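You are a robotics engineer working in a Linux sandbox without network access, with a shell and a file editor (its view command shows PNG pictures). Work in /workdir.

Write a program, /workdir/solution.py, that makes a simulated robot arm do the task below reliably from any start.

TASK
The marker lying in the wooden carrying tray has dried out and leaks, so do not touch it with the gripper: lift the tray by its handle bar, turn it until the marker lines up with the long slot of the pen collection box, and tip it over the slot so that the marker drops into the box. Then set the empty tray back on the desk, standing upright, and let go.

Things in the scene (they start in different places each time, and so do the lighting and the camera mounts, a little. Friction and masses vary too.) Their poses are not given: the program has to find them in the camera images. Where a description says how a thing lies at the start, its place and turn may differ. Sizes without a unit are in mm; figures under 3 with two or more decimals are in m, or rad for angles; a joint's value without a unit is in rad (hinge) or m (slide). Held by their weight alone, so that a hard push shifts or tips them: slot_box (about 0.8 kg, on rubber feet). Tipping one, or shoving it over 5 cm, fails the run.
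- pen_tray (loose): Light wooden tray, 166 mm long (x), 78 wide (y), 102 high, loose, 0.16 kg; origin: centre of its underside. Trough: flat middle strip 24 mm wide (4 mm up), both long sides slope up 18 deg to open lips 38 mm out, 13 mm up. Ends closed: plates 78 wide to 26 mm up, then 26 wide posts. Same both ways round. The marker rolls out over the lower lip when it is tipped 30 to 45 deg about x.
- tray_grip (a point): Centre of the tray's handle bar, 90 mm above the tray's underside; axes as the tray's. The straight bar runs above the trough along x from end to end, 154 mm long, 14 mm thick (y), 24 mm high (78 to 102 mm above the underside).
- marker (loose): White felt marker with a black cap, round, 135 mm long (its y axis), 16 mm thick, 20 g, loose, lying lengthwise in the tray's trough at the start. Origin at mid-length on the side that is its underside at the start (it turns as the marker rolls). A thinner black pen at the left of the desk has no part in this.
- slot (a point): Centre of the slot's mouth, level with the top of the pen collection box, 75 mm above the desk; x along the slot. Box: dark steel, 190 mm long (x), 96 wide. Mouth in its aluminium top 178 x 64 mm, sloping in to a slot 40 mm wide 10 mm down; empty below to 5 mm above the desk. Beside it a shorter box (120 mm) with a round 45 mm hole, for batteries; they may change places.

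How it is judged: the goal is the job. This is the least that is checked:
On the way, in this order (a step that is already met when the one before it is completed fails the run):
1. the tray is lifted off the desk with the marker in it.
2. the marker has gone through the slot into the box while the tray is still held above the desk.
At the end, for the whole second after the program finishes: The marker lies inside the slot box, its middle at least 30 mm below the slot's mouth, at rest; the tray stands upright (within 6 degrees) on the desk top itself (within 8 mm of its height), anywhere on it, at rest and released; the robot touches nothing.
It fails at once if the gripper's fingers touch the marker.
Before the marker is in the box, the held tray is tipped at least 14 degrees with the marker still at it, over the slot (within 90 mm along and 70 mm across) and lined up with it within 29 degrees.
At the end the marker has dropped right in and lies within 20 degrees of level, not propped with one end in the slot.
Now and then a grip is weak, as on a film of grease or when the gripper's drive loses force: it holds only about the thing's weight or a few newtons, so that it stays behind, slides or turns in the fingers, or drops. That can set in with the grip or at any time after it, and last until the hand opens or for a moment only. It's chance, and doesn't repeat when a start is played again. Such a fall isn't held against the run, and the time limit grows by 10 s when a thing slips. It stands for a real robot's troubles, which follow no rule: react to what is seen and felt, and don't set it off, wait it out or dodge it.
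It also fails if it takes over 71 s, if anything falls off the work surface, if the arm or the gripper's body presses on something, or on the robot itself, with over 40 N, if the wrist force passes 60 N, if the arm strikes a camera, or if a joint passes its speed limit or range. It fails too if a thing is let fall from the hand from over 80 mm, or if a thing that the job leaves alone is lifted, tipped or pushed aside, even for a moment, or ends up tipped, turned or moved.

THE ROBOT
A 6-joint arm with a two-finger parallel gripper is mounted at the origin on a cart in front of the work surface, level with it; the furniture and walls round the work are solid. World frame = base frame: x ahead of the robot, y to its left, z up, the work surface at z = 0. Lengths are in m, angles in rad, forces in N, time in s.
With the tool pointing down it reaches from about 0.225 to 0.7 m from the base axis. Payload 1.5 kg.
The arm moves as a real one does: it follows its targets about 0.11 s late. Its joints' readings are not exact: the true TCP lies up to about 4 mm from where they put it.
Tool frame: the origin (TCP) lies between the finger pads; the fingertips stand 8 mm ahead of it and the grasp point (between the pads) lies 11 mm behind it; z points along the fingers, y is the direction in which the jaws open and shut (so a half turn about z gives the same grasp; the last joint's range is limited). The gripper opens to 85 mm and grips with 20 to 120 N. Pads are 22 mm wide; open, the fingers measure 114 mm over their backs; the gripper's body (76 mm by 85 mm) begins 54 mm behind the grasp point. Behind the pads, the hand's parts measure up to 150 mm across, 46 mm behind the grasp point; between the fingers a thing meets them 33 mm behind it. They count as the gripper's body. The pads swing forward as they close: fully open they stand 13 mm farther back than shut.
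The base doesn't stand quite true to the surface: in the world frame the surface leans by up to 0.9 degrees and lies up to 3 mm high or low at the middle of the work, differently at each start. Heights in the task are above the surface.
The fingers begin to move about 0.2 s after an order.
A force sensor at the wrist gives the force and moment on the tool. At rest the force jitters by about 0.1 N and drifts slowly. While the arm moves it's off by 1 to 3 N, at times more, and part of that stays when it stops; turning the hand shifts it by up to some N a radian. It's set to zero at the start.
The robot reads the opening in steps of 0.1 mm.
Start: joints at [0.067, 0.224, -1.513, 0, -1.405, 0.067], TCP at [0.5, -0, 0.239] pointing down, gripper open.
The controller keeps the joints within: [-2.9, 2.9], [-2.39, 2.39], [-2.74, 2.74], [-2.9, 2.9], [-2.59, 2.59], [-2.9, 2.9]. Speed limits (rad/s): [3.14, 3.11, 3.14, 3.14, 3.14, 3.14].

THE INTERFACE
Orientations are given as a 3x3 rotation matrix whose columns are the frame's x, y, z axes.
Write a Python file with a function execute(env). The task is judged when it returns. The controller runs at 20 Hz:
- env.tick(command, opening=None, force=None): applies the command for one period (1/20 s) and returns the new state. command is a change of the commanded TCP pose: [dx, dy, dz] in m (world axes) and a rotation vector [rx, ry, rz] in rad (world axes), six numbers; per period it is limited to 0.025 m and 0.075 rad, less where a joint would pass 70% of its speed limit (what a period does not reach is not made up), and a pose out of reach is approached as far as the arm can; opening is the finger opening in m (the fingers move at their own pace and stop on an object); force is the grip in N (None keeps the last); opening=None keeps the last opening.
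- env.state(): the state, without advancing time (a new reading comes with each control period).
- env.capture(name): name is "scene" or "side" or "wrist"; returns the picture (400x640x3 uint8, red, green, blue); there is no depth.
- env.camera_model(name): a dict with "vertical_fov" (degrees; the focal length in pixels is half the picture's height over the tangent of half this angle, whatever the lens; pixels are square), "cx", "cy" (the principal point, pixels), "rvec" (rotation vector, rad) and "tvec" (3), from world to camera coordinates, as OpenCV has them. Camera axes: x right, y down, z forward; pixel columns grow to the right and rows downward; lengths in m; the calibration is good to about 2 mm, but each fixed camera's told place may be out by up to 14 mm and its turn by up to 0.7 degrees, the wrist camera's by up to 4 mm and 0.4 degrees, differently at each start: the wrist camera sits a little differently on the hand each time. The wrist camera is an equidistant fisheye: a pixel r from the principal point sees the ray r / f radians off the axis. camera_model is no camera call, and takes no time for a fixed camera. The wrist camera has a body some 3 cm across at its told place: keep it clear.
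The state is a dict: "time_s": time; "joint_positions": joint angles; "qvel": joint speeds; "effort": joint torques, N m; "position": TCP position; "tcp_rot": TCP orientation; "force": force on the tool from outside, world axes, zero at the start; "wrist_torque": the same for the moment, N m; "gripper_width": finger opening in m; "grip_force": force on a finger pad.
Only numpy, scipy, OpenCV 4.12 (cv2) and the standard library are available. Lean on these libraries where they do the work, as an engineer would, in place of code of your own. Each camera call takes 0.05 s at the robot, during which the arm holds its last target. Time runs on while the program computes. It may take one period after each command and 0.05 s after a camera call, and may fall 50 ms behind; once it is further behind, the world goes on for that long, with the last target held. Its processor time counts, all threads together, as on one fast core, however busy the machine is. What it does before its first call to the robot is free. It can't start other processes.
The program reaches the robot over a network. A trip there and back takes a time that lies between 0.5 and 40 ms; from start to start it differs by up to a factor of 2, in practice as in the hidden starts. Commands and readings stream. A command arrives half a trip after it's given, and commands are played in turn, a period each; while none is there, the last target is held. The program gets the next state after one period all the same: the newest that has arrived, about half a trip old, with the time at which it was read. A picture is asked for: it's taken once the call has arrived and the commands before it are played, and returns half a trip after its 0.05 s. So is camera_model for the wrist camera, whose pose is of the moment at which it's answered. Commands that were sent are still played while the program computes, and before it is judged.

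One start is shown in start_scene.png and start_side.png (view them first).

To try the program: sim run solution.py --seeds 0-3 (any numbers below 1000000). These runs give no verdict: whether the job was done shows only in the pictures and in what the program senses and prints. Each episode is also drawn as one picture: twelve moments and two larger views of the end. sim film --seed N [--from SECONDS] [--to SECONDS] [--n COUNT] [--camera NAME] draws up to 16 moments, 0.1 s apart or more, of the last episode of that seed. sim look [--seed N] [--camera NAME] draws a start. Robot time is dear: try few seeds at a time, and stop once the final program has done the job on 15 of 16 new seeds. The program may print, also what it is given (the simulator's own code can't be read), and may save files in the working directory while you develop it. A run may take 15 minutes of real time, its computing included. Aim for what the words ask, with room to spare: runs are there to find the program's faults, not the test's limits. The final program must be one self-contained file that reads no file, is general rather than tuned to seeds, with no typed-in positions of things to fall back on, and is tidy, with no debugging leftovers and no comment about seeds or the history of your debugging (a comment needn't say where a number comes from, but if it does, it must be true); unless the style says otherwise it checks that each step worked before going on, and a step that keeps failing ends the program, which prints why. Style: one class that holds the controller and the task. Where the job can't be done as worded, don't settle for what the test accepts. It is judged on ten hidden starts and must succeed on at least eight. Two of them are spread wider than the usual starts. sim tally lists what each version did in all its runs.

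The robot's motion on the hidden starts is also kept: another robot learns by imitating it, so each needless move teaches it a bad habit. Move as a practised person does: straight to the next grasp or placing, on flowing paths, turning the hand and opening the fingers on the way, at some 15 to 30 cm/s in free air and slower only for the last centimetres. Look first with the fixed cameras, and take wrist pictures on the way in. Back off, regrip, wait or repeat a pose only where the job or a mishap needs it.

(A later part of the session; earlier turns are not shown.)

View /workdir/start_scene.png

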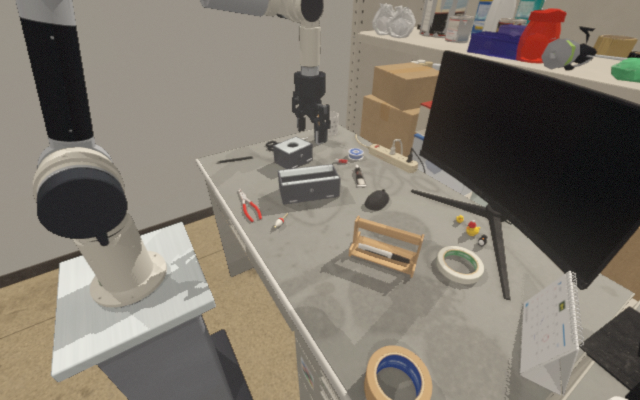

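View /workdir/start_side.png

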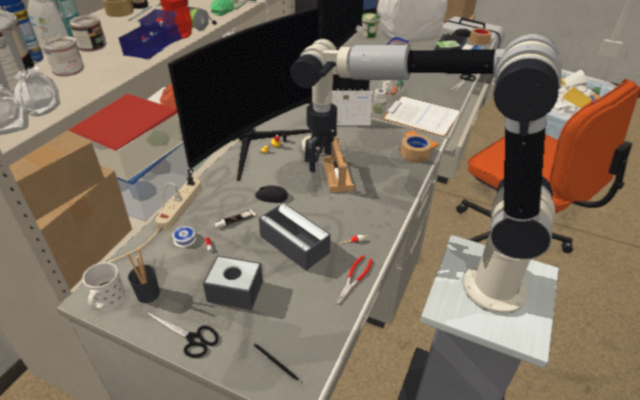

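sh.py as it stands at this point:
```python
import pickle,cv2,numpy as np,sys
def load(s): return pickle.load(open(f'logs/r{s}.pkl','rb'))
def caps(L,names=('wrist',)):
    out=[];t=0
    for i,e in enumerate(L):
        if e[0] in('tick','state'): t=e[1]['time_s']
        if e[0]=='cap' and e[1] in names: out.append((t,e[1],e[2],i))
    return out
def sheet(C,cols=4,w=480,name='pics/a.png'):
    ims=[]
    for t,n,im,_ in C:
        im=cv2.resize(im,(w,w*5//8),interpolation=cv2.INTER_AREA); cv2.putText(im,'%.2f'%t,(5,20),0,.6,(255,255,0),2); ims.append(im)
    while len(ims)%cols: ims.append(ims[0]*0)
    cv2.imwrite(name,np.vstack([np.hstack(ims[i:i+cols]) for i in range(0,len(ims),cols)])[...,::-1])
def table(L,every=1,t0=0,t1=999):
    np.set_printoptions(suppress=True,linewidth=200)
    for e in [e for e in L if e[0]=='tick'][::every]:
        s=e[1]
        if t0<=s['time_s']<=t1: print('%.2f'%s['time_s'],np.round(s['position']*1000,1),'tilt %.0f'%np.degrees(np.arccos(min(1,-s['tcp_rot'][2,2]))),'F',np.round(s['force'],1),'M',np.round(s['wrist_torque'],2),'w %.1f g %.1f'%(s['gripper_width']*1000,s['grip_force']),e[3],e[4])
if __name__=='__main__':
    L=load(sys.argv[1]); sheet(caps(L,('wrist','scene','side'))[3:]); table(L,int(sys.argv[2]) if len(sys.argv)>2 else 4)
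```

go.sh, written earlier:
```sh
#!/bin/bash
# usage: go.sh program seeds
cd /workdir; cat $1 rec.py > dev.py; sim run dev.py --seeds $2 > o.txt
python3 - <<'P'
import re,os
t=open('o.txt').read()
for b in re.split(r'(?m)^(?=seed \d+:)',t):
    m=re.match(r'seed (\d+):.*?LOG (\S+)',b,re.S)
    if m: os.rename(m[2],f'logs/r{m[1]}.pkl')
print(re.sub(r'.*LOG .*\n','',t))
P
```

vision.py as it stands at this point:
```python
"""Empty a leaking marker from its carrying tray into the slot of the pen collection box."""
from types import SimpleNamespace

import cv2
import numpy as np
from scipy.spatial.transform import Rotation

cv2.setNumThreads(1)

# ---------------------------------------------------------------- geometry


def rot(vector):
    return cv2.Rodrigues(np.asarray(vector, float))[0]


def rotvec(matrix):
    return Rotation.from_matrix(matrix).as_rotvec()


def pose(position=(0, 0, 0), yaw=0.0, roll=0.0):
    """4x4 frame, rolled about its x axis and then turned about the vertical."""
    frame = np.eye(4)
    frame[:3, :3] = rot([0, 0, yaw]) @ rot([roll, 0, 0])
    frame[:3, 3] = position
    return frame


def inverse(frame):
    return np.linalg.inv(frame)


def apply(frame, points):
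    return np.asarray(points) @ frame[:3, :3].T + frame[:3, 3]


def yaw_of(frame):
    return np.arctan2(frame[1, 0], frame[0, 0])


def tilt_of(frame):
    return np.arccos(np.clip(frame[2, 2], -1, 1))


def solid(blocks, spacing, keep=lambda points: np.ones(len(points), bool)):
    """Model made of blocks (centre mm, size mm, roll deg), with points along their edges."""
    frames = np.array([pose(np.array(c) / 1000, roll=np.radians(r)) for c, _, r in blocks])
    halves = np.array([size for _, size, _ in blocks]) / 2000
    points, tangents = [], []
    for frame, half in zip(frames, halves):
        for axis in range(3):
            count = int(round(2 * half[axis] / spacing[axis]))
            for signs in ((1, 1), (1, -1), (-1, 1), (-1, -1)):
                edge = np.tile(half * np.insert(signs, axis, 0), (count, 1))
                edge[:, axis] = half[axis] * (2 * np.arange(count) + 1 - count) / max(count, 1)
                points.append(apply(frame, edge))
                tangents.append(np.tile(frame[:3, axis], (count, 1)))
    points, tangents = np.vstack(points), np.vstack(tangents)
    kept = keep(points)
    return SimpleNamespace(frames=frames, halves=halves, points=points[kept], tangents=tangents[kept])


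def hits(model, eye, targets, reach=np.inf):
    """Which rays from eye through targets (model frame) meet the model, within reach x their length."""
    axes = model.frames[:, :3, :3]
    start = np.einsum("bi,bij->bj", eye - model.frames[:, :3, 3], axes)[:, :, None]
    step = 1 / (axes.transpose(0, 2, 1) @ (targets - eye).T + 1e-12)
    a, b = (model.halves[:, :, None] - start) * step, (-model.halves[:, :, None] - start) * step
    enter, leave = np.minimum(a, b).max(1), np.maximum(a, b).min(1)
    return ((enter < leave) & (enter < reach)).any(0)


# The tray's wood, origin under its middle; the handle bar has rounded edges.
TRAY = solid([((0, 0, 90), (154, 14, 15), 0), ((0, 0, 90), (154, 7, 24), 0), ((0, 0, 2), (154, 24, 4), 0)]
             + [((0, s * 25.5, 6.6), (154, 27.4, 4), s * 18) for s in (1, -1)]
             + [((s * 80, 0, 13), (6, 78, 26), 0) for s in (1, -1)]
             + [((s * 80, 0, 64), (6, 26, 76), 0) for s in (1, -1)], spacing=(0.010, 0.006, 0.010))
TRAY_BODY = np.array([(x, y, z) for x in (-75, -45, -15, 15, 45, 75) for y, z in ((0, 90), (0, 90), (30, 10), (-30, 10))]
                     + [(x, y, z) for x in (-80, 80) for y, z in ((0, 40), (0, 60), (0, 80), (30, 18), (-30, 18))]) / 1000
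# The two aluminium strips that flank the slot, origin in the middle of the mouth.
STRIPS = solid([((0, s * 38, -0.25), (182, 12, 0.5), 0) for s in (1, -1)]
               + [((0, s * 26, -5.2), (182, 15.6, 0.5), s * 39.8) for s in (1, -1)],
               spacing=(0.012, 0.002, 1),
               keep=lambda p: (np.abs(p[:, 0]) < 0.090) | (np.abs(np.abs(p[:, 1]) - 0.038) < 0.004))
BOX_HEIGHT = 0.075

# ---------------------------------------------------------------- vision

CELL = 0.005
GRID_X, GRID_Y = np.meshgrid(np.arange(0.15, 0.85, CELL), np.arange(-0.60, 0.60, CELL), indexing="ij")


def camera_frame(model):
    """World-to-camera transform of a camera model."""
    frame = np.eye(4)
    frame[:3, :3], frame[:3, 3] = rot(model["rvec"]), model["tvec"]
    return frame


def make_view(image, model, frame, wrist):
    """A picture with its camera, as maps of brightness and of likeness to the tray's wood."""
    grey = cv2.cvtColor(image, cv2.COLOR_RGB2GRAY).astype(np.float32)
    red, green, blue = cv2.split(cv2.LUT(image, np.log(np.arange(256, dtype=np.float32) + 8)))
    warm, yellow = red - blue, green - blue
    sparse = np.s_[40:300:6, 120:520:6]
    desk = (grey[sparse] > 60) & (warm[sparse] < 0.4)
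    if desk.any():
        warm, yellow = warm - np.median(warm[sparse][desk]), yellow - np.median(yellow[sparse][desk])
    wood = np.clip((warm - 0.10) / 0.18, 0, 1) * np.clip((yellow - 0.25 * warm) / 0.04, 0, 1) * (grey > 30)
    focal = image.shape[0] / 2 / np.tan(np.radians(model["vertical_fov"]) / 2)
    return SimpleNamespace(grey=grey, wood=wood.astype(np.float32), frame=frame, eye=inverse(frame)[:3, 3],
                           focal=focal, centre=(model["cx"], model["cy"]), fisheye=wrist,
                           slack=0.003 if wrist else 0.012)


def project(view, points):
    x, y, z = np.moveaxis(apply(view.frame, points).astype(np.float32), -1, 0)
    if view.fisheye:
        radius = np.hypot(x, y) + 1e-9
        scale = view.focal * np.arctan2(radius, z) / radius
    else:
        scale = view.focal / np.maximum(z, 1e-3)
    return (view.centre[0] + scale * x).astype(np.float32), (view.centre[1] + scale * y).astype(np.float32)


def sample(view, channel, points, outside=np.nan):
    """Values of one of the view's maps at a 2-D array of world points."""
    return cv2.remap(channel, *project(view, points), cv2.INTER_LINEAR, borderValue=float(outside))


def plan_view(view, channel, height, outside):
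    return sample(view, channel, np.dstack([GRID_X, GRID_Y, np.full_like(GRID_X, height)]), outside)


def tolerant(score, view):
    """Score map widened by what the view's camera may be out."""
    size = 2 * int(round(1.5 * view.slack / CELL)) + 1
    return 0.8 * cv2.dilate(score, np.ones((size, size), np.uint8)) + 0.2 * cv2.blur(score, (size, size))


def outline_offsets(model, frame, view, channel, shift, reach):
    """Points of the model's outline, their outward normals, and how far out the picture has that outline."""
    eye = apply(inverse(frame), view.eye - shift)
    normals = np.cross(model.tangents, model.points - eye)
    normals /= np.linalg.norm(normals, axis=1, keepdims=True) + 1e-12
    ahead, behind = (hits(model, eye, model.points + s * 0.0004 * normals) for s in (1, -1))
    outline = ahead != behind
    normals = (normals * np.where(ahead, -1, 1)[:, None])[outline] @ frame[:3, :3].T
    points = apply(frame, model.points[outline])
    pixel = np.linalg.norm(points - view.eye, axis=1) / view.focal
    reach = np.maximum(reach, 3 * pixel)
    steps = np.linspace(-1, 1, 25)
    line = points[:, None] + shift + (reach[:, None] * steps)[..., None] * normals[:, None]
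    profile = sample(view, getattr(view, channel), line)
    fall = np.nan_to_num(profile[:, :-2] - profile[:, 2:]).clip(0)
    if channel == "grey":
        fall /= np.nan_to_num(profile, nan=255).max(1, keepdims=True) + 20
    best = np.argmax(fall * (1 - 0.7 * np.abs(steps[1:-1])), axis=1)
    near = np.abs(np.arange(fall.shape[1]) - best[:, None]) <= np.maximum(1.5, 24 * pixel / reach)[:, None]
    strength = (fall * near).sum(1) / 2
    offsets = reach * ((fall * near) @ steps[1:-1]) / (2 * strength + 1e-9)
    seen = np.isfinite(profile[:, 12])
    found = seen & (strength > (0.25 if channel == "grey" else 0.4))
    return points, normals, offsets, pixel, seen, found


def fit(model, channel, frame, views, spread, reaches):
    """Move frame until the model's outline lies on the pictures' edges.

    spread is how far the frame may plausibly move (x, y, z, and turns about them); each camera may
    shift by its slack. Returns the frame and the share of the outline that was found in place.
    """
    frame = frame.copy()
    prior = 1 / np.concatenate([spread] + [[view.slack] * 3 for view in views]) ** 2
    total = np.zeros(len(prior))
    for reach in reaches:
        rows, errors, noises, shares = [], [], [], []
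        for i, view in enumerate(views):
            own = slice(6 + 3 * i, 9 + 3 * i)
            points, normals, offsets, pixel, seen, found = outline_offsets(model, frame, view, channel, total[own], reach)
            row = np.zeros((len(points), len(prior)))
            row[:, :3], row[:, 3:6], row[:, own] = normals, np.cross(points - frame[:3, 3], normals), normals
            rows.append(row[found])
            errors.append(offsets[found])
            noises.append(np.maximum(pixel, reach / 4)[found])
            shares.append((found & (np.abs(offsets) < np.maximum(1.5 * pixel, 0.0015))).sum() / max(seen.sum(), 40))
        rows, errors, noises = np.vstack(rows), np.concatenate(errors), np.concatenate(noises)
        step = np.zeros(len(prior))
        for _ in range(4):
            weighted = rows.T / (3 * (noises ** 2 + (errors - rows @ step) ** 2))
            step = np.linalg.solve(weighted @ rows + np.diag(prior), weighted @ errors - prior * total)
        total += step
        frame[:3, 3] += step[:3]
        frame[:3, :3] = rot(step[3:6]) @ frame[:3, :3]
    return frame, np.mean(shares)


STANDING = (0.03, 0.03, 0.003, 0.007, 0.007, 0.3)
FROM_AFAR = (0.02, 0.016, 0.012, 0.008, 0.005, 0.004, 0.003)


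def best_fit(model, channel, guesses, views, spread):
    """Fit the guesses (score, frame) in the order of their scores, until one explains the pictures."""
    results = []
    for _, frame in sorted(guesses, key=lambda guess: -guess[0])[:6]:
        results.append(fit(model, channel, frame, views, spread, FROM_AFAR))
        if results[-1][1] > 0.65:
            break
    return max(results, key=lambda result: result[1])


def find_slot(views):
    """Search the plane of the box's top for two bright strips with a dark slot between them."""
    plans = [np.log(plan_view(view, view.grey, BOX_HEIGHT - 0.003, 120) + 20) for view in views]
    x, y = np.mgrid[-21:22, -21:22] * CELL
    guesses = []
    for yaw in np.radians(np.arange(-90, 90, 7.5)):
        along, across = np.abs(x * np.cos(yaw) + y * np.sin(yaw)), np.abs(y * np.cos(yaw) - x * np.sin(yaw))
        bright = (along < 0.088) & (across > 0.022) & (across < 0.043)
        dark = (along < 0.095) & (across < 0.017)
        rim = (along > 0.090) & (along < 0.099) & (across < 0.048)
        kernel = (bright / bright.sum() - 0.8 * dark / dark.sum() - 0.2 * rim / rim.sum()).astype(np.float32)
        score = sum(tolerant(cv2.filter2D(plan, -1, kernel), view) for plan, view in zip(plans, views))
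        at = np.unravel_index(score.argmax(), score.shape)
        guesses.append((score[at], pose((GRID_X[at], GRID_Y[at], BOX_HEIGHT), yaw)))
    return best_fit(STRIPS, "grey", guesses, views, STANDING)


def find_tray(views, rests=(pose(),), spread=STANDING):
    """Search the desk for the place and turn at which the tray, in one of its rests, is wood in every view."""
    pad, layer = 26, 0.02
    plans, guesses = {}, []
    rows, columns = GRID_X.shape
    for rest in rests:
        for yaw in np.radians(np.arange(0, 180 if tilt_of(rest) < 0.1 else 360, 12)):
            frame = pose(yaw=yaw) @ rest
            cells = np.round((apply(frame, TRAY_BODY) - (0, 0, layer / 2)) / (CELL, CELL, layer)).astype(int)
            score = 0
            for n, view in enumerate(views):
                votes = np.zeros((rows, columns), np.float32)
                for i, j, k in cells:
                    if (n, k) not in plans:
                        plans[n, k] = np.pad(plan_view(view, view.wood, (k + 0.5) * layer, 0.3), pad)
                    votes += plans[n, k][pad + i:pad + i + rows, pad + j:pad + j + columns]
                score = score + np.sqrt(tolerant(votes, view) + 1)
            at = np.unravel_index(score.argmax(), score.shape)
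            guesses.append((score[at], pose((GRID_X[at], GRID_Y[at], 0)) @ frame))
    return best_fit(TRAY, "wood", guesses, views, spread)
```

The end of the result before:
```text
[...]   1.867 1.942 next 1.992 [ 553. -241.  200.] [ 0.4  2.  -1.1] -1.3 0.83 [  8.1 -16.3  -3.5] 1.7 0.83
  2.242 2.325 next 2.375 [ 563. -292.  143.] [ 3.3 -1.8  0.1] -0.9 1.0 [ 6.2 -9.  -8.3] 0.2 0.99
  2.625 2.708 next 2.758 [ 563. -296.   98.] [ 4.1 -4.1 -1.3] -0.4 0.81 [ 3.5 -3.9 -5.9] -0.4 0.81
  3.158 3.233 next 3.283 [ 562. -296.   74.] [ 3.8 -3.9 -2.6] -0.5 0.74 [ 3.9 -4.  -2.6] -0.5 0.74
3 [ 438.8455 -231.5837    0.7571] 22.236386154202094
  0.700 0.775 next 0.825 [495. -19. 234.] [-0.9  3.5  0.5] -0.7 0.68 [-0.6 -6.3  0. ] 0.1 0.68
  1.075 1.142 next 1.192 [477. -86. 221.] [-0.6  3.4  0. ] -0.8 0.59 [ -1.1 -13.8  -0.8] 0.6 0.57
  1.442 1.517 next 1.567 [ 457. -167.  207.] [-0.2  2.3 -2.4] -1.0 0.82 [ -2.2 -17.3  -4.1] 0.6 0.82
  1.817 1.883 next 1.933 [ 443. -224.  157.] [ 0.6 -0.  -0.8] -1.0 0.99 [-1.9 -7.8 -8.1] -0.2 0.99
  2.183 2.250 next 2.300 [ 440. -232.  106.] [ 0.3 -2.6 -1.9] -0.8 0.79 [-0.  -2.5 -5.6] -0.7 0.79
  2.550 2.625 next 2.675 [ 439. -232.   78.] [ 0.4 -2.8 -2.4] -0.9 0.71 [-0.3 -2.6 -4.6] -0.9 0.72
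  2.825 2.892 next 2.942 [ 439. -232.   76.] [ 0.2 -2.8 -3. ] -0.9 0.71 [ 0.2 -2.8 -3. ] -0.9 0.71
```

```bash
cd /workdir; cat > t.py <<'E'
from sh import *; from vision import *
d=pickle.load(open('data/s0.pkl','rb'))
def ray(n,u,v):
    m=d[n+'_m'];F=inverse(camera_frame(m));f=200/np.tan(np.radians(m['vertical_fov'])/2)
    r=F[:3,:3]@[(u-m['cx'])/f,(v-m['cy'])/f,1];return F[:3,3],r/np.linalg.norm(r)
def tri(a,b):
    R=[ray('scene',*a),ray('side',*b)];A=sum(np.eye(3)-np.outer(r,r) for o,r in R);return np.linalg.solve(A,sum((np.eye(3)-np.outer(r,r))@o for o,r in R)).round(3)
def pl(n,u,v,z=0): o,r=ray(n,u,v);return (o+r*(z-o[2])/r[2]).round(3)
print('mon',tri((421,149),(172,174)),tri((440,41),(152,69)), [pl('scene',*p,0.11) for p in((500,208),(590,275))],'foot',pl('scene',412,184),pl('scene',510,286))
print('cup',pl('side',138,308),'mouse',pl('side',263,203),'tape',pl('side',405,152),'desk',pl('side',50,325),pl('side',345,350),pl('side',430,165))
C=[]
for s in(0,2,3):
    L=load(s);c=caps(L);n=[i for i,x in enumerate(caps(L,('wrist','side'))) if x[1]=='side'];c=caps(L,('wrist','side'));C+=[c[n[1]-4],c[n[1]-3],c[n[1]+1],c[n[2]+1]]
    print([(round(e[1]['gripper_width']*1000,1),round(e[1]['grip_force'])) for e in L if e[0]=='tick'][60::20])
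sheet(C)
E
python3 t.py
```

View /workdir/pics/a.png

```text
mon [ 0.989 -0.012  0.06 ] [ 0.975 -0.023  0.418] [array([ 0.801, -0.409,  0.11 ]), array([ 0.736, -0.616,  0.11 ])] foot [ 0.859 -0.098  0.   ] [ 0.709 -0.519  0.   ]
cup [ 0.788  0.421 -0.   ] mouse [ 0.691 -0.055  0.   ] tape [ 0.356 -0.494  0.   ] desk [0.952 0.544 0.   ] [ 0.27   0.334 -0.   ] [ 0.256 -0.45   0.   ]
[(13.2, 58), (13.2, 58), (13.2, 58), (13.2, 58), (13.2, 59), (13.2, 63), (13.2, 63), (13.2, 63), (13.2, 63), (13.2, 63), (13.2, 64), (50.0, 0)]
[(13.1, 61), (13.1, 59), (13.1, 59), (13.1, 59), (13.1, 59), (13.1, 61), (13.1, 61), (13.1, 61), (13.1, 61), (13.1, 61), (13.1, 61), (22.7, 0)]
[(13.0, 60), (13.0, 60), (13.0, 60), (13.0, 60), (13.0, 60), (12.9, 63), (12.9, 62), (12.9, 62), (12.9, 62), (12.9, 62), (12.9, 62), (50.0, 0)]
```

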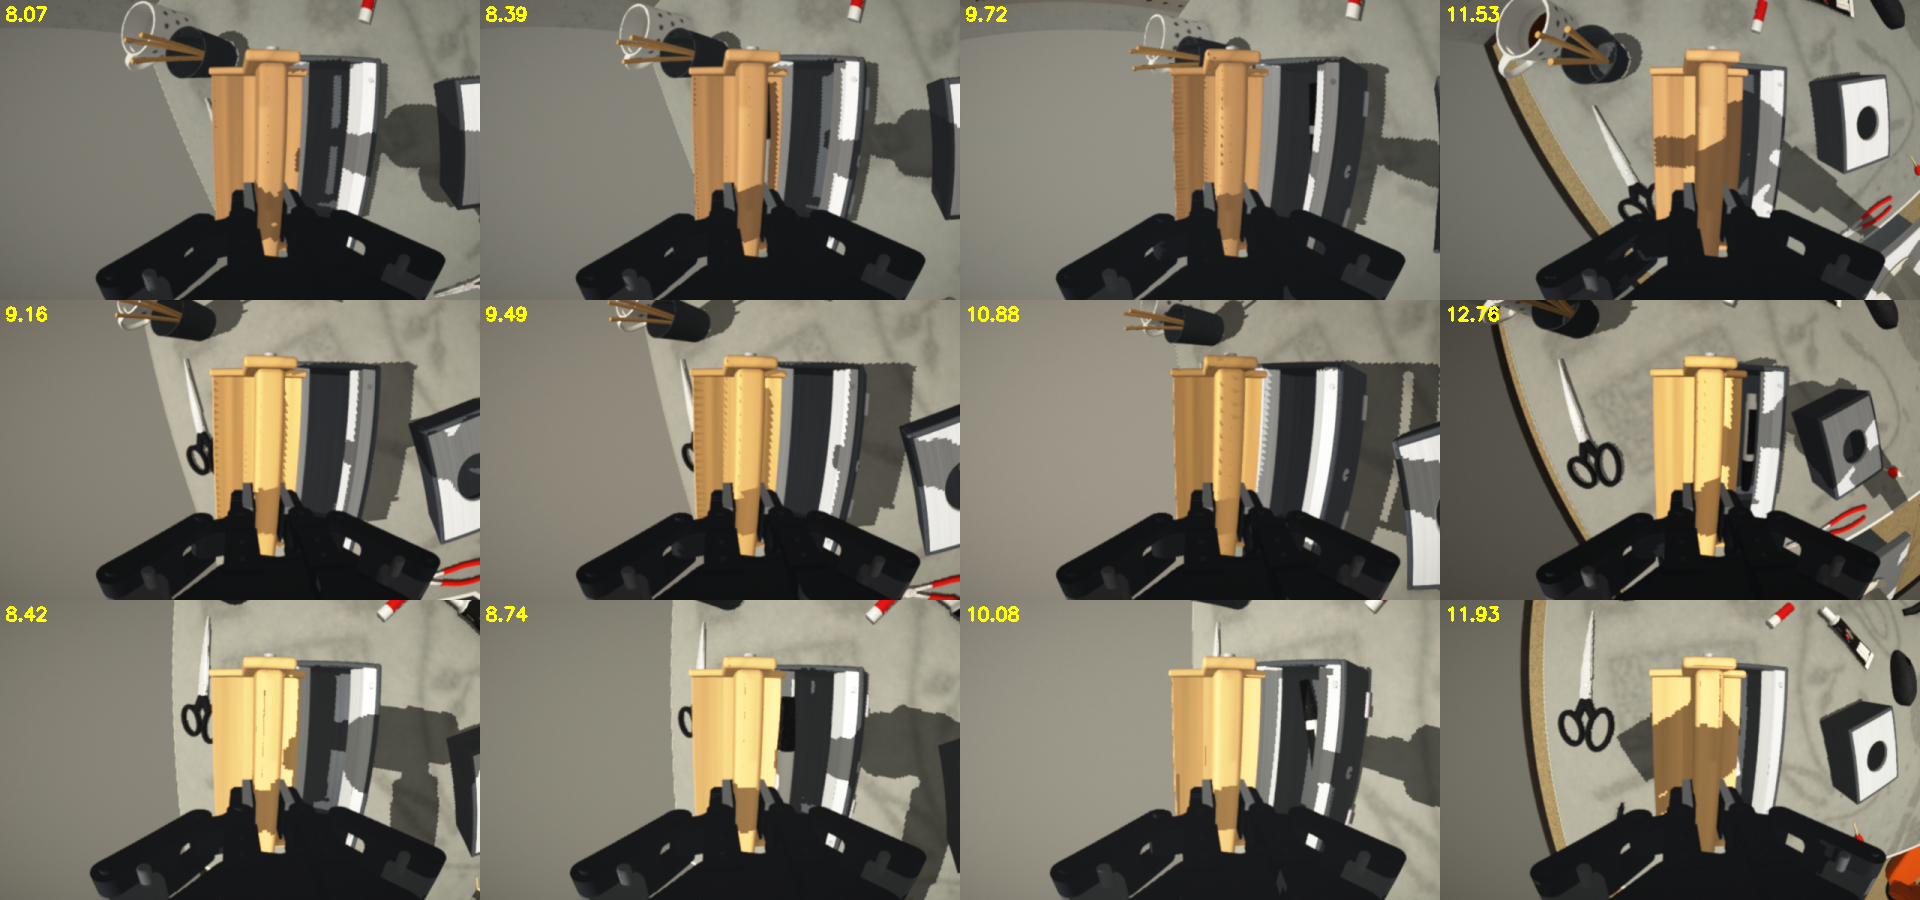

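```bash
cd /workdir; python3 - <<'E'
s=open('vision.py').read()
s=s.replace('''    focal = image.shape[0] / 2''','''    if wrist:
        hand = (grey < 40).astype(np.uint8)
        hand[:HAND_ROW] = 0
        hidden = cv2.dilate(hand, np.ones((11, 11), np.uint8)) > 0
        wood[hidden] = grey[hidden] = np.nan
    focal = image.shape[0] / 2''')
s=s.replace("CELL = 0.005\n","HAND_ROW = 250          # what is black below this row of a wrist picture is the hand itself\nCELL = 0.005\n")
s=s.replace('''def sample(view, channel, points, outside=np.nan):
    """Values of one of the view's maps at a 2-D array of world points."""
    return cv2.remap(channel, *project(view, points), cv2.INTER_LINEAR, borderValue=float(outside))


def plan_view(view, channel, height, outside):
    return sample(view, channel, np.dstack([GRID_X, GRID_Y, np.full_like(GRID_X, height)]), outside)
''','''def sample(view, channel, points):
    """Values of one of the view's maps at a 2-D array of world points; NaN where it can't see."""
    return cv2.remap(channel, *project(view, points), cv2.INTER_LINEAR, borderValue=np.nan)


def plan_view(view, channel, height, unseen):
    return np.nan_to_num(sample(view, channel, np.dstack([GRID_X, GRID_Y, np.full_like(GRID_X, height)])), nan=unseen)
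''')
s=s.replace('''    points = apply(frame, model.points[outline])
''','''    points = apply(frame, model.points[outline])
''')
s=s.replace('''    profile = sample(view, getattr(view, channel), line)
''','''    profile = sample(view, getattr(view, channel), line)
    if channel == "grey":
        profile[sample(view, view.wood, line) > 0.5] = np.nan
''')
s+='''

def marker_in_tray(tray, view):
    """Whether a long stretch of the trough is covered by something that is not wood."""
    eye = apply(inverse(tray), view.eye)
    for across in np.arange(-0.012, 0.013, 0.004):
        line = np.column_stack([np.linspace(-0.06, 0.06, 25), np.full(25, across), np.full(25, 0.012)])
        clear = hits(TRAY, eye, line) & ~hits(TRAY, eye, line, reach=1)
        wood = sample(view, view.wood, apply(tray, line)[None])[0]
        wood = wood[clear & np.isfinite(wood)]
        if len(wood) >= 8 and np.mean(wood < 0.6) > 0.6:
            return True
    return False
'''
open('vision.py','w').write(s)
E
cat > task.py <<'E'


# ---------------------------------------------------------------- paths

PERIOD = 0.05
LEVER = 0.2             # along a path, a turn of one radian counts as this many metres
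ACCELERATION = 0.7
FAST, CAREFUL, TIPPING, CREEP = 0.27, 0.10, 0.09, 0.04
FLIP = np.diag([1.0, -1.0, -1.0, 1.0])      # between an upright frame and a hand that points down
HALF_TURN = pose(yaw=np.pi)


def smooth(share):
    share = np.clip(share, 0, 1)
    return share * share * (3 - 2 * share)


def raised(frame, height):
    """The frame moved straight up to this height, unless it is higher."""
    return pose((0, 0, max(0.0, height - frame[2, 3]))) @ frame


def route(start, legs, rounding=0.06):
    """Frames, one per period, from start through legs of (frame, speed), with rounded corners.

    The motion starts and ends at rest, and slows down for bends. Yaw never passes a half turn.
    """
    frames = np.array([start] + [frame for frame, _ in legs])
    corners = np.hstack([frames[:, :3, 3], LEVER * Rotation.from_matrix(frames[:, :3, :3]).as_euler("ZYX")])
    distinct = np.linalg.norm(np.diff(corners, axis=0), axis=1) > 2e-4
    corners, speeds = corners[np.r_[True, distinct]], np.array([speed for _, speed in legs])[distinct]
    if not distinct.any():
        return frames[-1:]
    spans = np.linalg.norm(np.diff(corners, axis=0), axis=1)
    ways = np.diff(corners, axis=0) / spans[:, None]
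    room = spans / 2
    room[[0, -1]] *= 1.6
    t = np.linspace(0, 1, 31)[:, None]
    points, limits = [corners[0]], [speeds[0]]
    for i in range(1, len(spans)):
        before, after = min(rounding, room[i - 1]), min(rounding, room[i])
        points.extend(corners[i] - (1 - t) ** 2 * before * ways[i - 1] + t ** 2 * after * ways[i])
        limits.extend(np.where(t[:, 0] < 0.5, speeds[i - 1], speeds[i]))
    points, limits = np.array(points + [corners[-1]]), limits + [speeds[-1]]

    length = np.r_[0, np.cumsum(np.linalg.norm(np.diff(points, axis=0), axis=1))]
    along, pitch = np.linspace(0, length[-1], int(length[-1] / 0.002) + 5, retstep=True)
    points = interp1d(length, points, axis=0)(along)
    bend = np.linalg.norm(np.diff(points, 2, axis=0), axis=1) / pitch ** 2
    squared = np.minimum(np.interp(along, length, limits) ** 2, np.r_[0, 1.5 * ACCELERATION / (bend + 1e-6), 0])
    gain = 2 * ACCELERATION * along
    squared = np.minimum(np.minimum.accumulate(squared - gain) + gain,
                         np.minimum.accumulate((squared + gain)[::-1])[::-1] - gain)
    speed = np.sqrt(squared.clip(1e-8))
    times = np.r_[0, np.cumsum(2 * pitch / (speed[1:] + speed[:-1]))]
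    points = interp1d(times, points, axis=0)(np.linspace(0, times[-1], int(times[-1] / PERIOD) + 2)[1:])
    frames = np.tile(np.eye(4), (len(points), 1, 1))
    frames[:, :3, :3] = Rotation.from_euler("ZYX", points[:, 3:] / LEVER).as_matrix()
    frames[:, :3, 3] = points[:, :3]
    return frames


def blended(frames, correction, periods):
    """The frames with a correction (a world transform) eased in over some periods."""
    shares = smooth(np.arange(1, len(frames) + 1) / min(periods, len(frames)))[:, None]
    eased = frames.copy()
    eased[:, :3, :3] = Rotation.from_rotvec(shares * rotvec(correction[:3, :3])).as_matrix() @ frames[:, :3, :3]
    eased[:, :3, 3] += shares * ((correction @ frames)[:, :3, 3] - frames[:, :3, 3])
    return eased


def strain(hand):
    """How near a hand pose takes the arm to its full stretch or the last joint to its stop; 1 is the limit."""
    shoulder, stretch, tool, last_joint = 0.262, 0.783, 0.300, 2.9
    wrist = hand[:3, 3] - tool * hand[:3, 2]
    twist = yaw_of(hand) - np.arctan2(wrist[1], wrist[0])
    return max(np.linalg.norm(wrist - (0, 0, shoulder)) / stretch, abs(twist) / (last_joint - 0.1))


# ---------------------------------------------------------------- the task

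GRIP = pose((0, 0, 0.075)) @ FLIP           # the hand on the middle of the bar, in the tray's frame
OPEN, SQUEEZE = 0.050, 60.0
CARRY_HEIGHT = BOX_HEIGHT + 0.030           # of the tray's underside
HOVER_HEIGHT = 0.115                        # of the empty hand above its grip
IN_HAND = (0.01, 0.003, 0.01, 0.1, 0.3, 0.02)
TUMBLED = (0.03, 0.03, 0.02, 0.3, 0.3, 0.3)
RESTS = [pose((0, 0, base + lift), roll=np.radians(roll))
         for base in (0, BOX_HEIGHT) for roll, lift in ((0, 0), (35, 0.022), (72, 0.037), (109, 0.045))]
GOOD_FIT = 0.45
ATTEMPTS = 5


class TrayTipper:
    """Controller and task. A step that goes wrong raises RuntimeError and is recovered from in run."""

    def __init__(self, env):
        self.env = env
        self.state = env.state()
        self.target = self.hand()
        self.models = {name: env.camera_model(name) for name in ("scene", "side", "wrist")}
        self.mount = camera_frame(self.models["wrist"]) @ self.target
        self.slot = self.tray = self.home = None
        self.held = None                    # the tray in the hand's frame, while it is gripped
        self.loose = False                  # the present grip has given way
        self.poured = False

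    # ---- sensing

    def hand(self):
        frame = np.eye(4)
        frame[:3, :3], frame[:3, 3] = self.state["tcp_rot"], self.state["position"]
        return frame

    def look(self, name):
        """Take a picture. Its moment is one period before the state that follows it."""
        before, then = self.hand(), self.state["time_s"]
        image = self.env.capture(name)
        self.state = self.env.state()
        share = np.clip(1 - PERIOD / max(self.state["time_s"] - then, PERIOD), 0, 1)
        hand = before + share * (self.hand() - before)
        hand[:3, :3] = rot(share * rotvec(self.hand()[:3, :3] @ before[:3, :3].T)) @ before[:3, :3]
        frame = self.mount @ inverse(hand) if name == "wrist" else camera_frame(self.models[name])
        view = make_view(image, self.models[name], frame, name == "wrist")
        view.hand = hand
        return view

    def look_all(self):
        return [self.look(name) for name in ("scene", "side", "wrist")]

    def see_grip(self):
        """Measure the tray in the hand with the wrist camera, and note if it has slipped."""
        view = self.look("wrist")
        own = SimpleNamespace(**{**vars(view), "frame": self.mount, "eye": inverse(self.mount)[:3, 3], "slack": 0.0005})
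        bar = pose((0, 0, GRIP[2, 3]))
        seen, quality = fit(TRAY_AT_GRIP, "wood", self.held @ bar, [own], IN_HAND, FROM_AFAR[1:])
        change = inverse(self.held @ bar) @ seen
        slid, turned = np.hypot(change[0, 3], change[2, 3]), tilt_of(change)
        print(f"  {self.state['time_s']:.2f} grip {np.round(change[:3, 3] * 1000, 1)} {np.round(np.degrees(rotvec(change[:3, :3])), 1)} q {quality:.2f}")
        if quality < GOOD_FIT or slid > 0.006 or turned > np.radians(5):
            self.loose = True
            if quality >= GOOD_FIT:
                self.held = seen @ inverse(bar)
        return view, seen @ inverse(bar)

    def require_grip(self):
        if self.loose:
            raise RuntimeError("the tray slipped in the fingers")

    # ---- moving

    def step(self, frame, opening=None, force=None):
        command = np.r_[frame[:3, 3] - self.target[:3, 3], rotvec(frame[:3, :3] @ self.target[:3, :3].T)]
        self.state = self.env.tick(command, opening=opening, force=force)
        self.target = frame
        if self.held is not None:
            if self.state["gripper_width"] < 0.008:
                self.held = None
                raise RuntimeError("the tray dropped out of the fingers")
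            if self.state["grip_force"] < SQUEEZE / 3:
                self.loose = True

    def follow(self, frames, opening=None, firm=False):
        """Move through the frames; with firm, only while the grip holds."""
        for frame in frames:
            self.step(frame, opening)
            if firm:
                self.require_grip()
            if np.linalg.norm(self.state["force"]) > 25:
                raise RuntimeError("the hand ran into something")

    def wait_for(self, done, periods, opening=None, force=None):
        for _ in range(periods):
            self.step(self.target, opening, force)
            if done():
                return True
        return False

    def hand_route(self, legs, rounding=0.08):
        return route(self.target @ FLIP, [(hand @ FLIP, speed) for hand, speed in legs], rounding) @ FLIP

    def tray_route(self, legs, rounding=0.06):
        return route(self.target @ self.held, legs, rounding) @ inverse(self.held)

    # ---- the steps of the task

    def survey(self):
        for _ in range(3):
            views = self.look_all()
            (self.tray, tray_fit), (slot, slot_fit) = find_tray(views), find_slot(views[1:])
            if min(tray_fit, slot_fit) >= GOOD_FIT:
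                self.slot = pose(slot[:3, 3], (yaw_of(slot) + np.pi / 2) % np.pi - np.pi / 2)
                return
        raise RuntimeError(f"could not find the {'tray' if tray_fit < slot_fit else 'slot'} in the pictures")

    def pick_up(self):
        """Come down on the handle bar, correcting from a wrist picture on the way, and grip it."""
        def effort(tray):
            turning = abs(yaw_of(tray) - yaw_of(self.target)) + abs(yaw_of(tray) - yaw_of(self.slot))
            return turning + 100 * max(0, strain(tray @ GRIP) - 0.95)

        tray = min(self.tray, self.tray @ HALF_TURN, key=effort)
        standing = tilt_of(tray) < np.radians(4) and tray[2, 3] < 0.012
        if standing:
            tray = pose(tray[:3, 3], yaw_of(tray))
        grasp = tray @ GRIP
        rise = np.clip((inverse(grasp) @ self.target)[2, 3] * -1, 0.06, HOVER_HEIGHT)
        frames = self.hand_route([(grasp @ pose((0, 0, -rise)), FAST), (grasp @ pose((0, 0, -0.02)), FAST), (grasp, CAREFUL)])
        near = np.argmax(np.linalg.norm(frames[:, :3, 3] - grasp[:3, 3], axis=1) < 0.07)
        self.follow(frames[:near], OPEN)
        seen, quality = fit(TRAY, "wood", tray, [self.look("wrist")], STANDING if standing else TUMBLED, FROM_AFAR[1:])
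        print(f"  {self.state['time_s']:.2f} near {np.round((seen - tray)[:3, 3] * 1000, 1)} q {quality:.2f}")
        if quality < GOOD_FIT:
            raise RuntimeError("the tray is not where it was seen")
        self.tray = pose(seen[:3, 3], yaw_of(seen)) if standing else seen
        if standing:
            self.home = self.tray
        frames = blended(frames[near:], self.tray @ inverse(tray), 7)
        self.follow(frames[:-1], OPEN)
        self.step(frames[-1], 0.0, SQUEEZE)
        gripped = self.wait_for(lambda: self.state["grip_force"] > 0.7 * SQUEEZE, 20)
        if not (gripped and 0.010 < self.state["gripper_width"] < 0.018):
            raise RuntimeError("the fingers got no firm grip on the bar")
        self.held, self.loose = inverse(GRIP), False
        self.held[[0, 2], 3] = (inverse(self.hand()) @ self.tray)[[0, 2], 3]

    def tipped(self, side, degrees):
        """The tray, tipped towards this side of the slot, with its lip just short of the slot's middle."""
        frame = pose(yaw=yaw_of(self.slot), roll=-side * np.radians(degrees))
        lip = (0, -side * 0.013, np.interp(degrees, (15, 28), (0.040, 0.023)))
        frame[:3, 3] = apply(self.slot, lip) - frame[:3, :3] @ (0, side * 0.038, 0.013)
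        return frame

    def level_near(self, tipped, other):
        """The tray, level at carrying height, a little way from a tipped pose towards another pose."""
        way = (other - tipped)[:2, 3]
        way *= min(0.5, 0.10 / (np.linalg.norm(way) + 1e-9))
        return pose((*(tipped[:2, 3] + way), self.carry_height()), yaw_of(tipped))

    def carry_height(self):
        return CARRY_HEIGHT + self.slot[2, 3] - BOX_HEIGHT

    def lift_legs(self):
        """Legs that take the held tray straight up, clear of the boxes, and level it."""
        tray = self.target @ self.held
        clear = raised(tray, max(self.carry_height(), tray[2, 3] + 0.01) + 0.06 * np.sin(tilt_of(tray)))
        if tilt_of(tray) < np.radians(4):
            return [(clear, FAST)]
        return [(pose((clear[:3, 3]), yaw_of(tray)), CAREFUL)]

    def pour(self, steepest):
        """Carry the tray to the slot and tip it over its lip. Returns the side tipped towards."""
        start = self.target @ self.held

        def effort(side):
            arm = strain(self.tipped(side, steepest) @ GRIP)
            return np.linalg.norm((self.tipped(side, 15) - start)[:3, 3]) + 10 * max(0, arm - 0.93)

        side = min((1, -1), key=effort)
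        poised = self.tipped(side, 15)
        frames = self.tray_route(self.lift_legs() + [(self.level_near(poised, start), FAST), (poised, FAST)]
                                 + [(self.tipped(side, degrees), TIPPING) for degrees in (28, 40, steepest)])
        trays = frames @ self.held
        lifted = np.argmax(trays[:, 2, 3] > self.carry_height() - 0.008)
        over = len(trays) - np.argmax(trays[::-1, 2, 2] > np.cos(np.radians(17)))
        self.follow(frames[:lifted], firm=True)
        self.see_grip()
        self.follow(frames[lifted:over], firm=True)
        view, held = self.see_grip()
        self.require_grip()
        seen, quality = fit(STRIPS, "grey", self.slot, [view], (0.006, 0.006, 0.002, 0.002, 0.002, 0.02), FROM_AFAR[2:])
        offset = (seen - self.slot)[:3, 3] - view.hand[:3, :3] @ (held - self.held)[:3, 3]
        print(f"  {self.state['time_s']:.2f} side {side} slot {np.round((seen - self.slot)[:3, 3] * 1000, 1)} {np.degrees(yaw_of(seen) - yaw_of(self.slot)):.1f} q {quality:.2f}")
        if quality >= GOOD_FIT:
            self.slot = pose((*offset[:2], 0)) @ self.slot
            frames[over:] = blended(frames[over:], pose((*offset[:2], 0)), 7)
        self.follow(frames[over:], firm=True)
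        self.wait_for(lambda: False, 3)
        self.see_grip()
        return side

    def carry_back(self, side):
        """Level the tray on the way home, see that it is empty, and set it down."""
        poised = self.tipped(side, 15)
        legs = [(self.tipped(side, 28), 0.2), (poised, 0.2), (self.level_near(poised, self.home), FAST)]
        frames = self.tray_route(legs + self.landing_legs())
        level = np.argmax((frames @ self.held)[:, 2, 2] > np.cos(np.radians(3)))
        self.follow(frames[:level])
        view = self.look("scene")
        tray, quality = fit(TRAY, "wood", view.hand @ self.held, [view], STANDING, FROM_AFAR)
        self.poured = not marker_in_tray(tray, view)
        print(f"  {self.state['time_s']:.2f} poured {self.poured} q {quality:.2f}")
        if not self.poured:
            raise RuntimeError("the marker stayed in the tray")
        self.set_down(frames[level:])

    def landing_legs(self):
        return [(raised(self.home, self.carry_height()), FAST), (pose((0, 0, 0.012)) @ self.home, FAST),
                (pose((0, 0, -0.001)) @ self.home, CREEP)]

    def set_down(self, frames):
        """Follow a route that ends at the tray's home until the desk carries it, and let go."""
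        trays = frames @ self.held
        descent = np.argmax(np.linalg.norm(trays[:, :3, 3] - self.home[:3, 3], axis=1) < 0.06)
        self.follow(frames[:descent])
        planned = self.held
        self.see_grip()
        if self.held is not planned:
            frames = blended(frames[descent:], self.home @ inverse(self.held) @ planned @ inverse(self.home), 5)
        else:
            frames = frames[descent:]
        for frame in frames:
            self.step(frame)
            if self.state["force"][2] > 5:
                break
        self.release()

    def release(self):
        """Open the fingers and draw the hand back off the bar."""
        self.held = None
        if not self.wait_for(lambda: self.state["gripper_width"] > 0.03, 20, OPEN):
            raise RuntimeError("the fingers did not open")
        self.follow(self.hand_route([(self.target @ pose((0, 0, -0.07)), FAST)]))

    def tray_stands(self):
        self.tray, quality = fit(TRAY, "wood", self.home, [self.look("wrist")], TUMBLED, FROM_AFAR)
        print(f"  {self.state['time_s']:.2f} stands {np.round((self.tray - self.home)[:3, 3] * 1000, 1)} {np.degrees(tilt_of(self.tray)):.1f} q {quality:.2f}")
        return quality >= GOOD_FIT and tilt_of(self.tray) < np.radians(5) and abs(self.tray[2, 3] - self.home[2, 3]) < 0.008

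    def recover(self):
        """After a mishap: put the tray down if it is still in the hand, and find it again."""
        if self.held is not None:
            try:
                tray = self.target @ self.held
                above_home = np.linalg.norm((tray - self.home)[:2, 3]) < 0.02
                legs = self.landing_legs()[1:] if above_home else self.lift_legs() + self.landing_legs()
                self.set_down(self.tray_route(legs))
                if self.tray_stands():
                    return
            except RuntimeError as mishap:
                print(f"{self.state['time_s']:.1f} s: {mishap}")
        self.held = None
        self.wait_for(lambda: self.state["gripper_width"] > 0.03, 20, OPEN)
        back = self.target @ pose((0, 0, -0.04))
        self.follow(self.hand_route([(back, FAST), (raised(pose(back[:3, 3], yaw_of(back)), 0.2) @ FLIP, FAST)]))
        views = self.look_all()
        self.tray, quality = find_tray(views, RESTS, TUMBLED)
        print(f"  found {np.round(self.tray[:3, 3] * 1000, 1)} {np.degrees(tilt_of(self.tray)):.1f} q {quality:.2f}")
        self.poured = not marker_in_tray(self.tray, views[0])

    def run(self):
        self.survey()
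        for attempt in range(ATTEMPTS):
            try:
                self.pick_up()
                if self.poured:
                    self.set_down(self.tray_route(self.lift_legs() + self.landing_legs()))
                else:
                    self.carry_back(self.pour(52))
                if not self.tray_stands():
                    raise RuntimeError("the tray does not stand on the desk")
                print("Done: the tray is empty and stands on the desk.")
                return
            except RuntimeError as mishap:
                print(f"{self.state['time_s']:.1f} s: {mishap}")
                self.recover()
                if tilt_of(self.tray) > 1.0:
                    return
                if self.poured and tilt_of(self.tray) < 0.08 and self.tray[2, 3] < 0.012:
                    return


def execute(env):
    TrayTipper(env).run()
E
python3 - <<'E'
s=open('/workdir/vision.py').read()
s=s.replace("from scipy.spatial","from scipy.interpolate import interp1d\nfrom scipy.spatial")
s=s.replace('''def hits(''','''def hits(''')
open('/workdir/vision.py','w').write(s)
s=open('/workdir/task.py').read()
s=s.replace("OPEN, SQUEEZE","""TRAY_AT_GRIP = SimpleNamespace(frames=pose(-GRIP[:3, 3]) @ TRAY.frames, halves=TRAY.halves,
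                               points=TRAY.points - GRIP[:3, 3], tangents=TRAY.tangents)
OPEN, SQUEEZE""",1)
open('/workdir/task.py','w').write(s)
E
cat vision.py task.py > solution.py; ./go.sh solution.py 4-9
```

```text
seed 4: ran (11.97 s, 0.19 s of it while the program computed)
  peaks (forces smoothed over 0.04 s; joint_speed as a share of its limit): {'wrist_N': 6.9, 'joint_speed': 0.32}
  printed:
      1.91 near [ 1.1  0.9 -0.3] q 1.00
      3.62 grip [ 1.1  0.  -1.3] [-0.2  0.7  0.2] q 1.00
      4.84 grip [ 1.3  0.  -2.1] [-0.3  0.7  0.2] q 1.00
      4.84 side 1 slot [-0.3 -1.1 -1.1] -0.2 q 0.98
      6.56 grip [ 1.3 -0.  -1.9] [-0.1  0.7  0.3] q 1.00
      7.78 poured True q 0.94
      8.69 grip [ 1.1  0.1 -1.3] [-0.   0.7  0.2] q 1.00
      10.66 stands [ 0.3  0.3 -0.8] 0.7 q 0.99
    Done: the tray is empty and stands on the desk.
seed 5: ran (14.74 s, 0.19 s of it while the program computed)
  peaks (forces smoothed over 0.04 s; joint_speed as a share of its limit): {'wrist_N': 5.75, 'joint_speed': 0.34}
  printed:
      2.21 near [ 0.7 -0.7 -2.6] q 0.99
      3.99 grip [ 0.8 -1.2 -3. ] [0.1 0.9 0. ] q 1.00
      6.37 grip [ 0.9 -0.9 -3.8] [-0.3  0.9 -0.2] q 1.00
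      6.37 side 1 slot [-1.  -2.4 -1.1] -0.4 q 0.97
      8.09 grip [ 1.  -0.7 -3.8] [-0.3  1.1 -0.1] q 0.90
      9.32 poured True q 0.96
      11.45 grip [ 0.9 -1.2 -3.1] [ 0.1  0.9 -0.1] q 1.00
      13.43 stands [-0.9 -0.1 -2.6] 1.0 q 0.99
    Done: the tray is empty and stands on the desk.
seed 6: ran (15.82 s, 0.21 s of it while the program computed)
  peaks (forces smoothed over 0.04 s; joint_speed as a share of its limit): {'wrist_N': 6.51, 'joint_speed': 0.26}
  printed:
      2.48 near [0.5 2.4 0.6] q 1.00
      4.19 grip [ 1.4 -1.1  0. ] [-0.2  0.9  0.1] q 0.98
      7.06 grip [ 1.6 -1.3 -0.5] [-0.3  1.1  0.2] q 1.00
      7.06 side 1 slot [ 1.3 -3.6 -0.4] 0.3 q 0.70
      8.77 grip [ 1.6 -0.8 -2. ] [-0.2  0.9 -0.1] q 0.98
      9.98 poured True q 0.96
      12.55 grip [ 1.5 -1.2 -0.3] [0.  0.9 0.1] q 1.00
      14.52 stands [-0.5 -0.4  0.2] 1.0 q 1.00
    Done: the tray is empty and stands on the desk.
seed 7: ran (11.52 s, 0.19 s of it while the program computed)
  peaks (forces smoothed over 0.04 s; joint_speed as a share of its limit): {'wrist_N': 7.46, 'joint_speed': 0.46}
  printed:
      1.46 near [-0.5 -1.2 -0.3] q 0.98
      3.23 grip [ 0.2  1.2 -0.9] [-0.1 -0.5  0.3] q 1.00
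      4.39 grip [ 0.3  1.1 -0.7] [-0.1 -0.2  0.4] q 1.00
      4.39 side 1 slot [-0.  -1.1 -0.7] -0.1 q 0.98
      6.11 grip [ 0.2  1.2 -0.8] [-0.2 -0.3  0.3] q 1.00
      7.22 poured True q 0.97
      8.24 grip [ 0.2  1.2 -0.9] [-0.1 -0.5  0.3] q 1.00
      10.21 stands [-0.2  1.1 -0.5] 0.7 q 0.99
    Done: the tray is empty and stands on the desk.
seed 8: ran (18.97 s, 0.18 s of it while the program computed)
  peaks (forces smoothed over 0.04 s; joint_speed as a share of its limit): {'wrist_N': 47.76, 'joint_speed': 0.47}
  printed:
      1.75 near [ 1.6  2.9 -0.5] q 0.99
      3.47 grip [ 1.2  1.1 -1. ] [-0.3  0.6  0.1] q 1.00
    3.9 s: the tray slipped in the fingers
      4.73 grip [ 1.2  1.2 -4.2] [-0.2  0.7  0. ] q 1.00
      6.70 stands [ 1.3  0.5 -0.2] 0.7 q 1.00
      6.77 near [0.2 0.  0.2] q 0.99
      8.68 grip [ 1.1  1.1 -1. ] [-0.3  0.6  0.1] q 1.00
      10.85 grip [ 1.   1.2 -0.6] [-0.4  0.4 -0. ] q 1.00
      10.85 side -1 slot [-1.1 -0.  -0.2] 0.2 q 0.93
      12.56 grip [ 1.1  1.  -1.4] [-0.2  0.6  0.1] q 1.00
      13.78 poured True q 0.95
      15.69 grip [ 1.1  1.1 -1.1] [-0.2  0.7  0.1] q 1.00
      17.66 stands [ 0.8  0.7 -0.1] 0.6 q 1.00
    Done: the tray is empty and stands on the desk.
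seed 9: ran (14.18 s, 0.18 s of it while the program computed)
  peaks (forces smoothed over 0.04 s; joint_speed as a share of its limit): {'wrist_N': 6.77, 'joint_speed': 0.49}
  printed:
      2.02 near [ 2.  -0.3 -0.7] q 0.96
      3.73 grip [ 0.1 -1.4 -0.3] [ 0.1  0.3 -0. ] q 1.00
      6.00 grip [ 0.2 -1.4 -1.1] [-0.   0.5 -0. ] q 1.00
      6.00 side -1 slot [-2.6 -1.5 -0.2] -0.0 q 1.00
      7.72 grip [ 0.2 -1.7 -0.8] [-0.2  0.3  0.2] q 0.95
      8.94 poured True q 0.91
      10.91 grip [ 0.  -1.5 -0.2] [-0.1  0.3  0. ] q 1.00
      12.88 stands [ 1.2 -1.2  0.2] 0.6 q 1.00
    Done: the tray is empty and stands on the desk.
seed 4 drawn, picture: /workdir/pics/film_38_4.png
seed 5 drawn, picture: /workdir/pics/film_38_5.png
seed 6 drawn, picture: /workdir/pics/film_38_6.png
seed 7 drawn, picture: /workdir/pics/film_38_7.png
seed 8 drawn, picture: /workdir/pics/film_38_8.png
seed 9 drawn, picture: /workdir/pics/film_38_9.png
6 run
```

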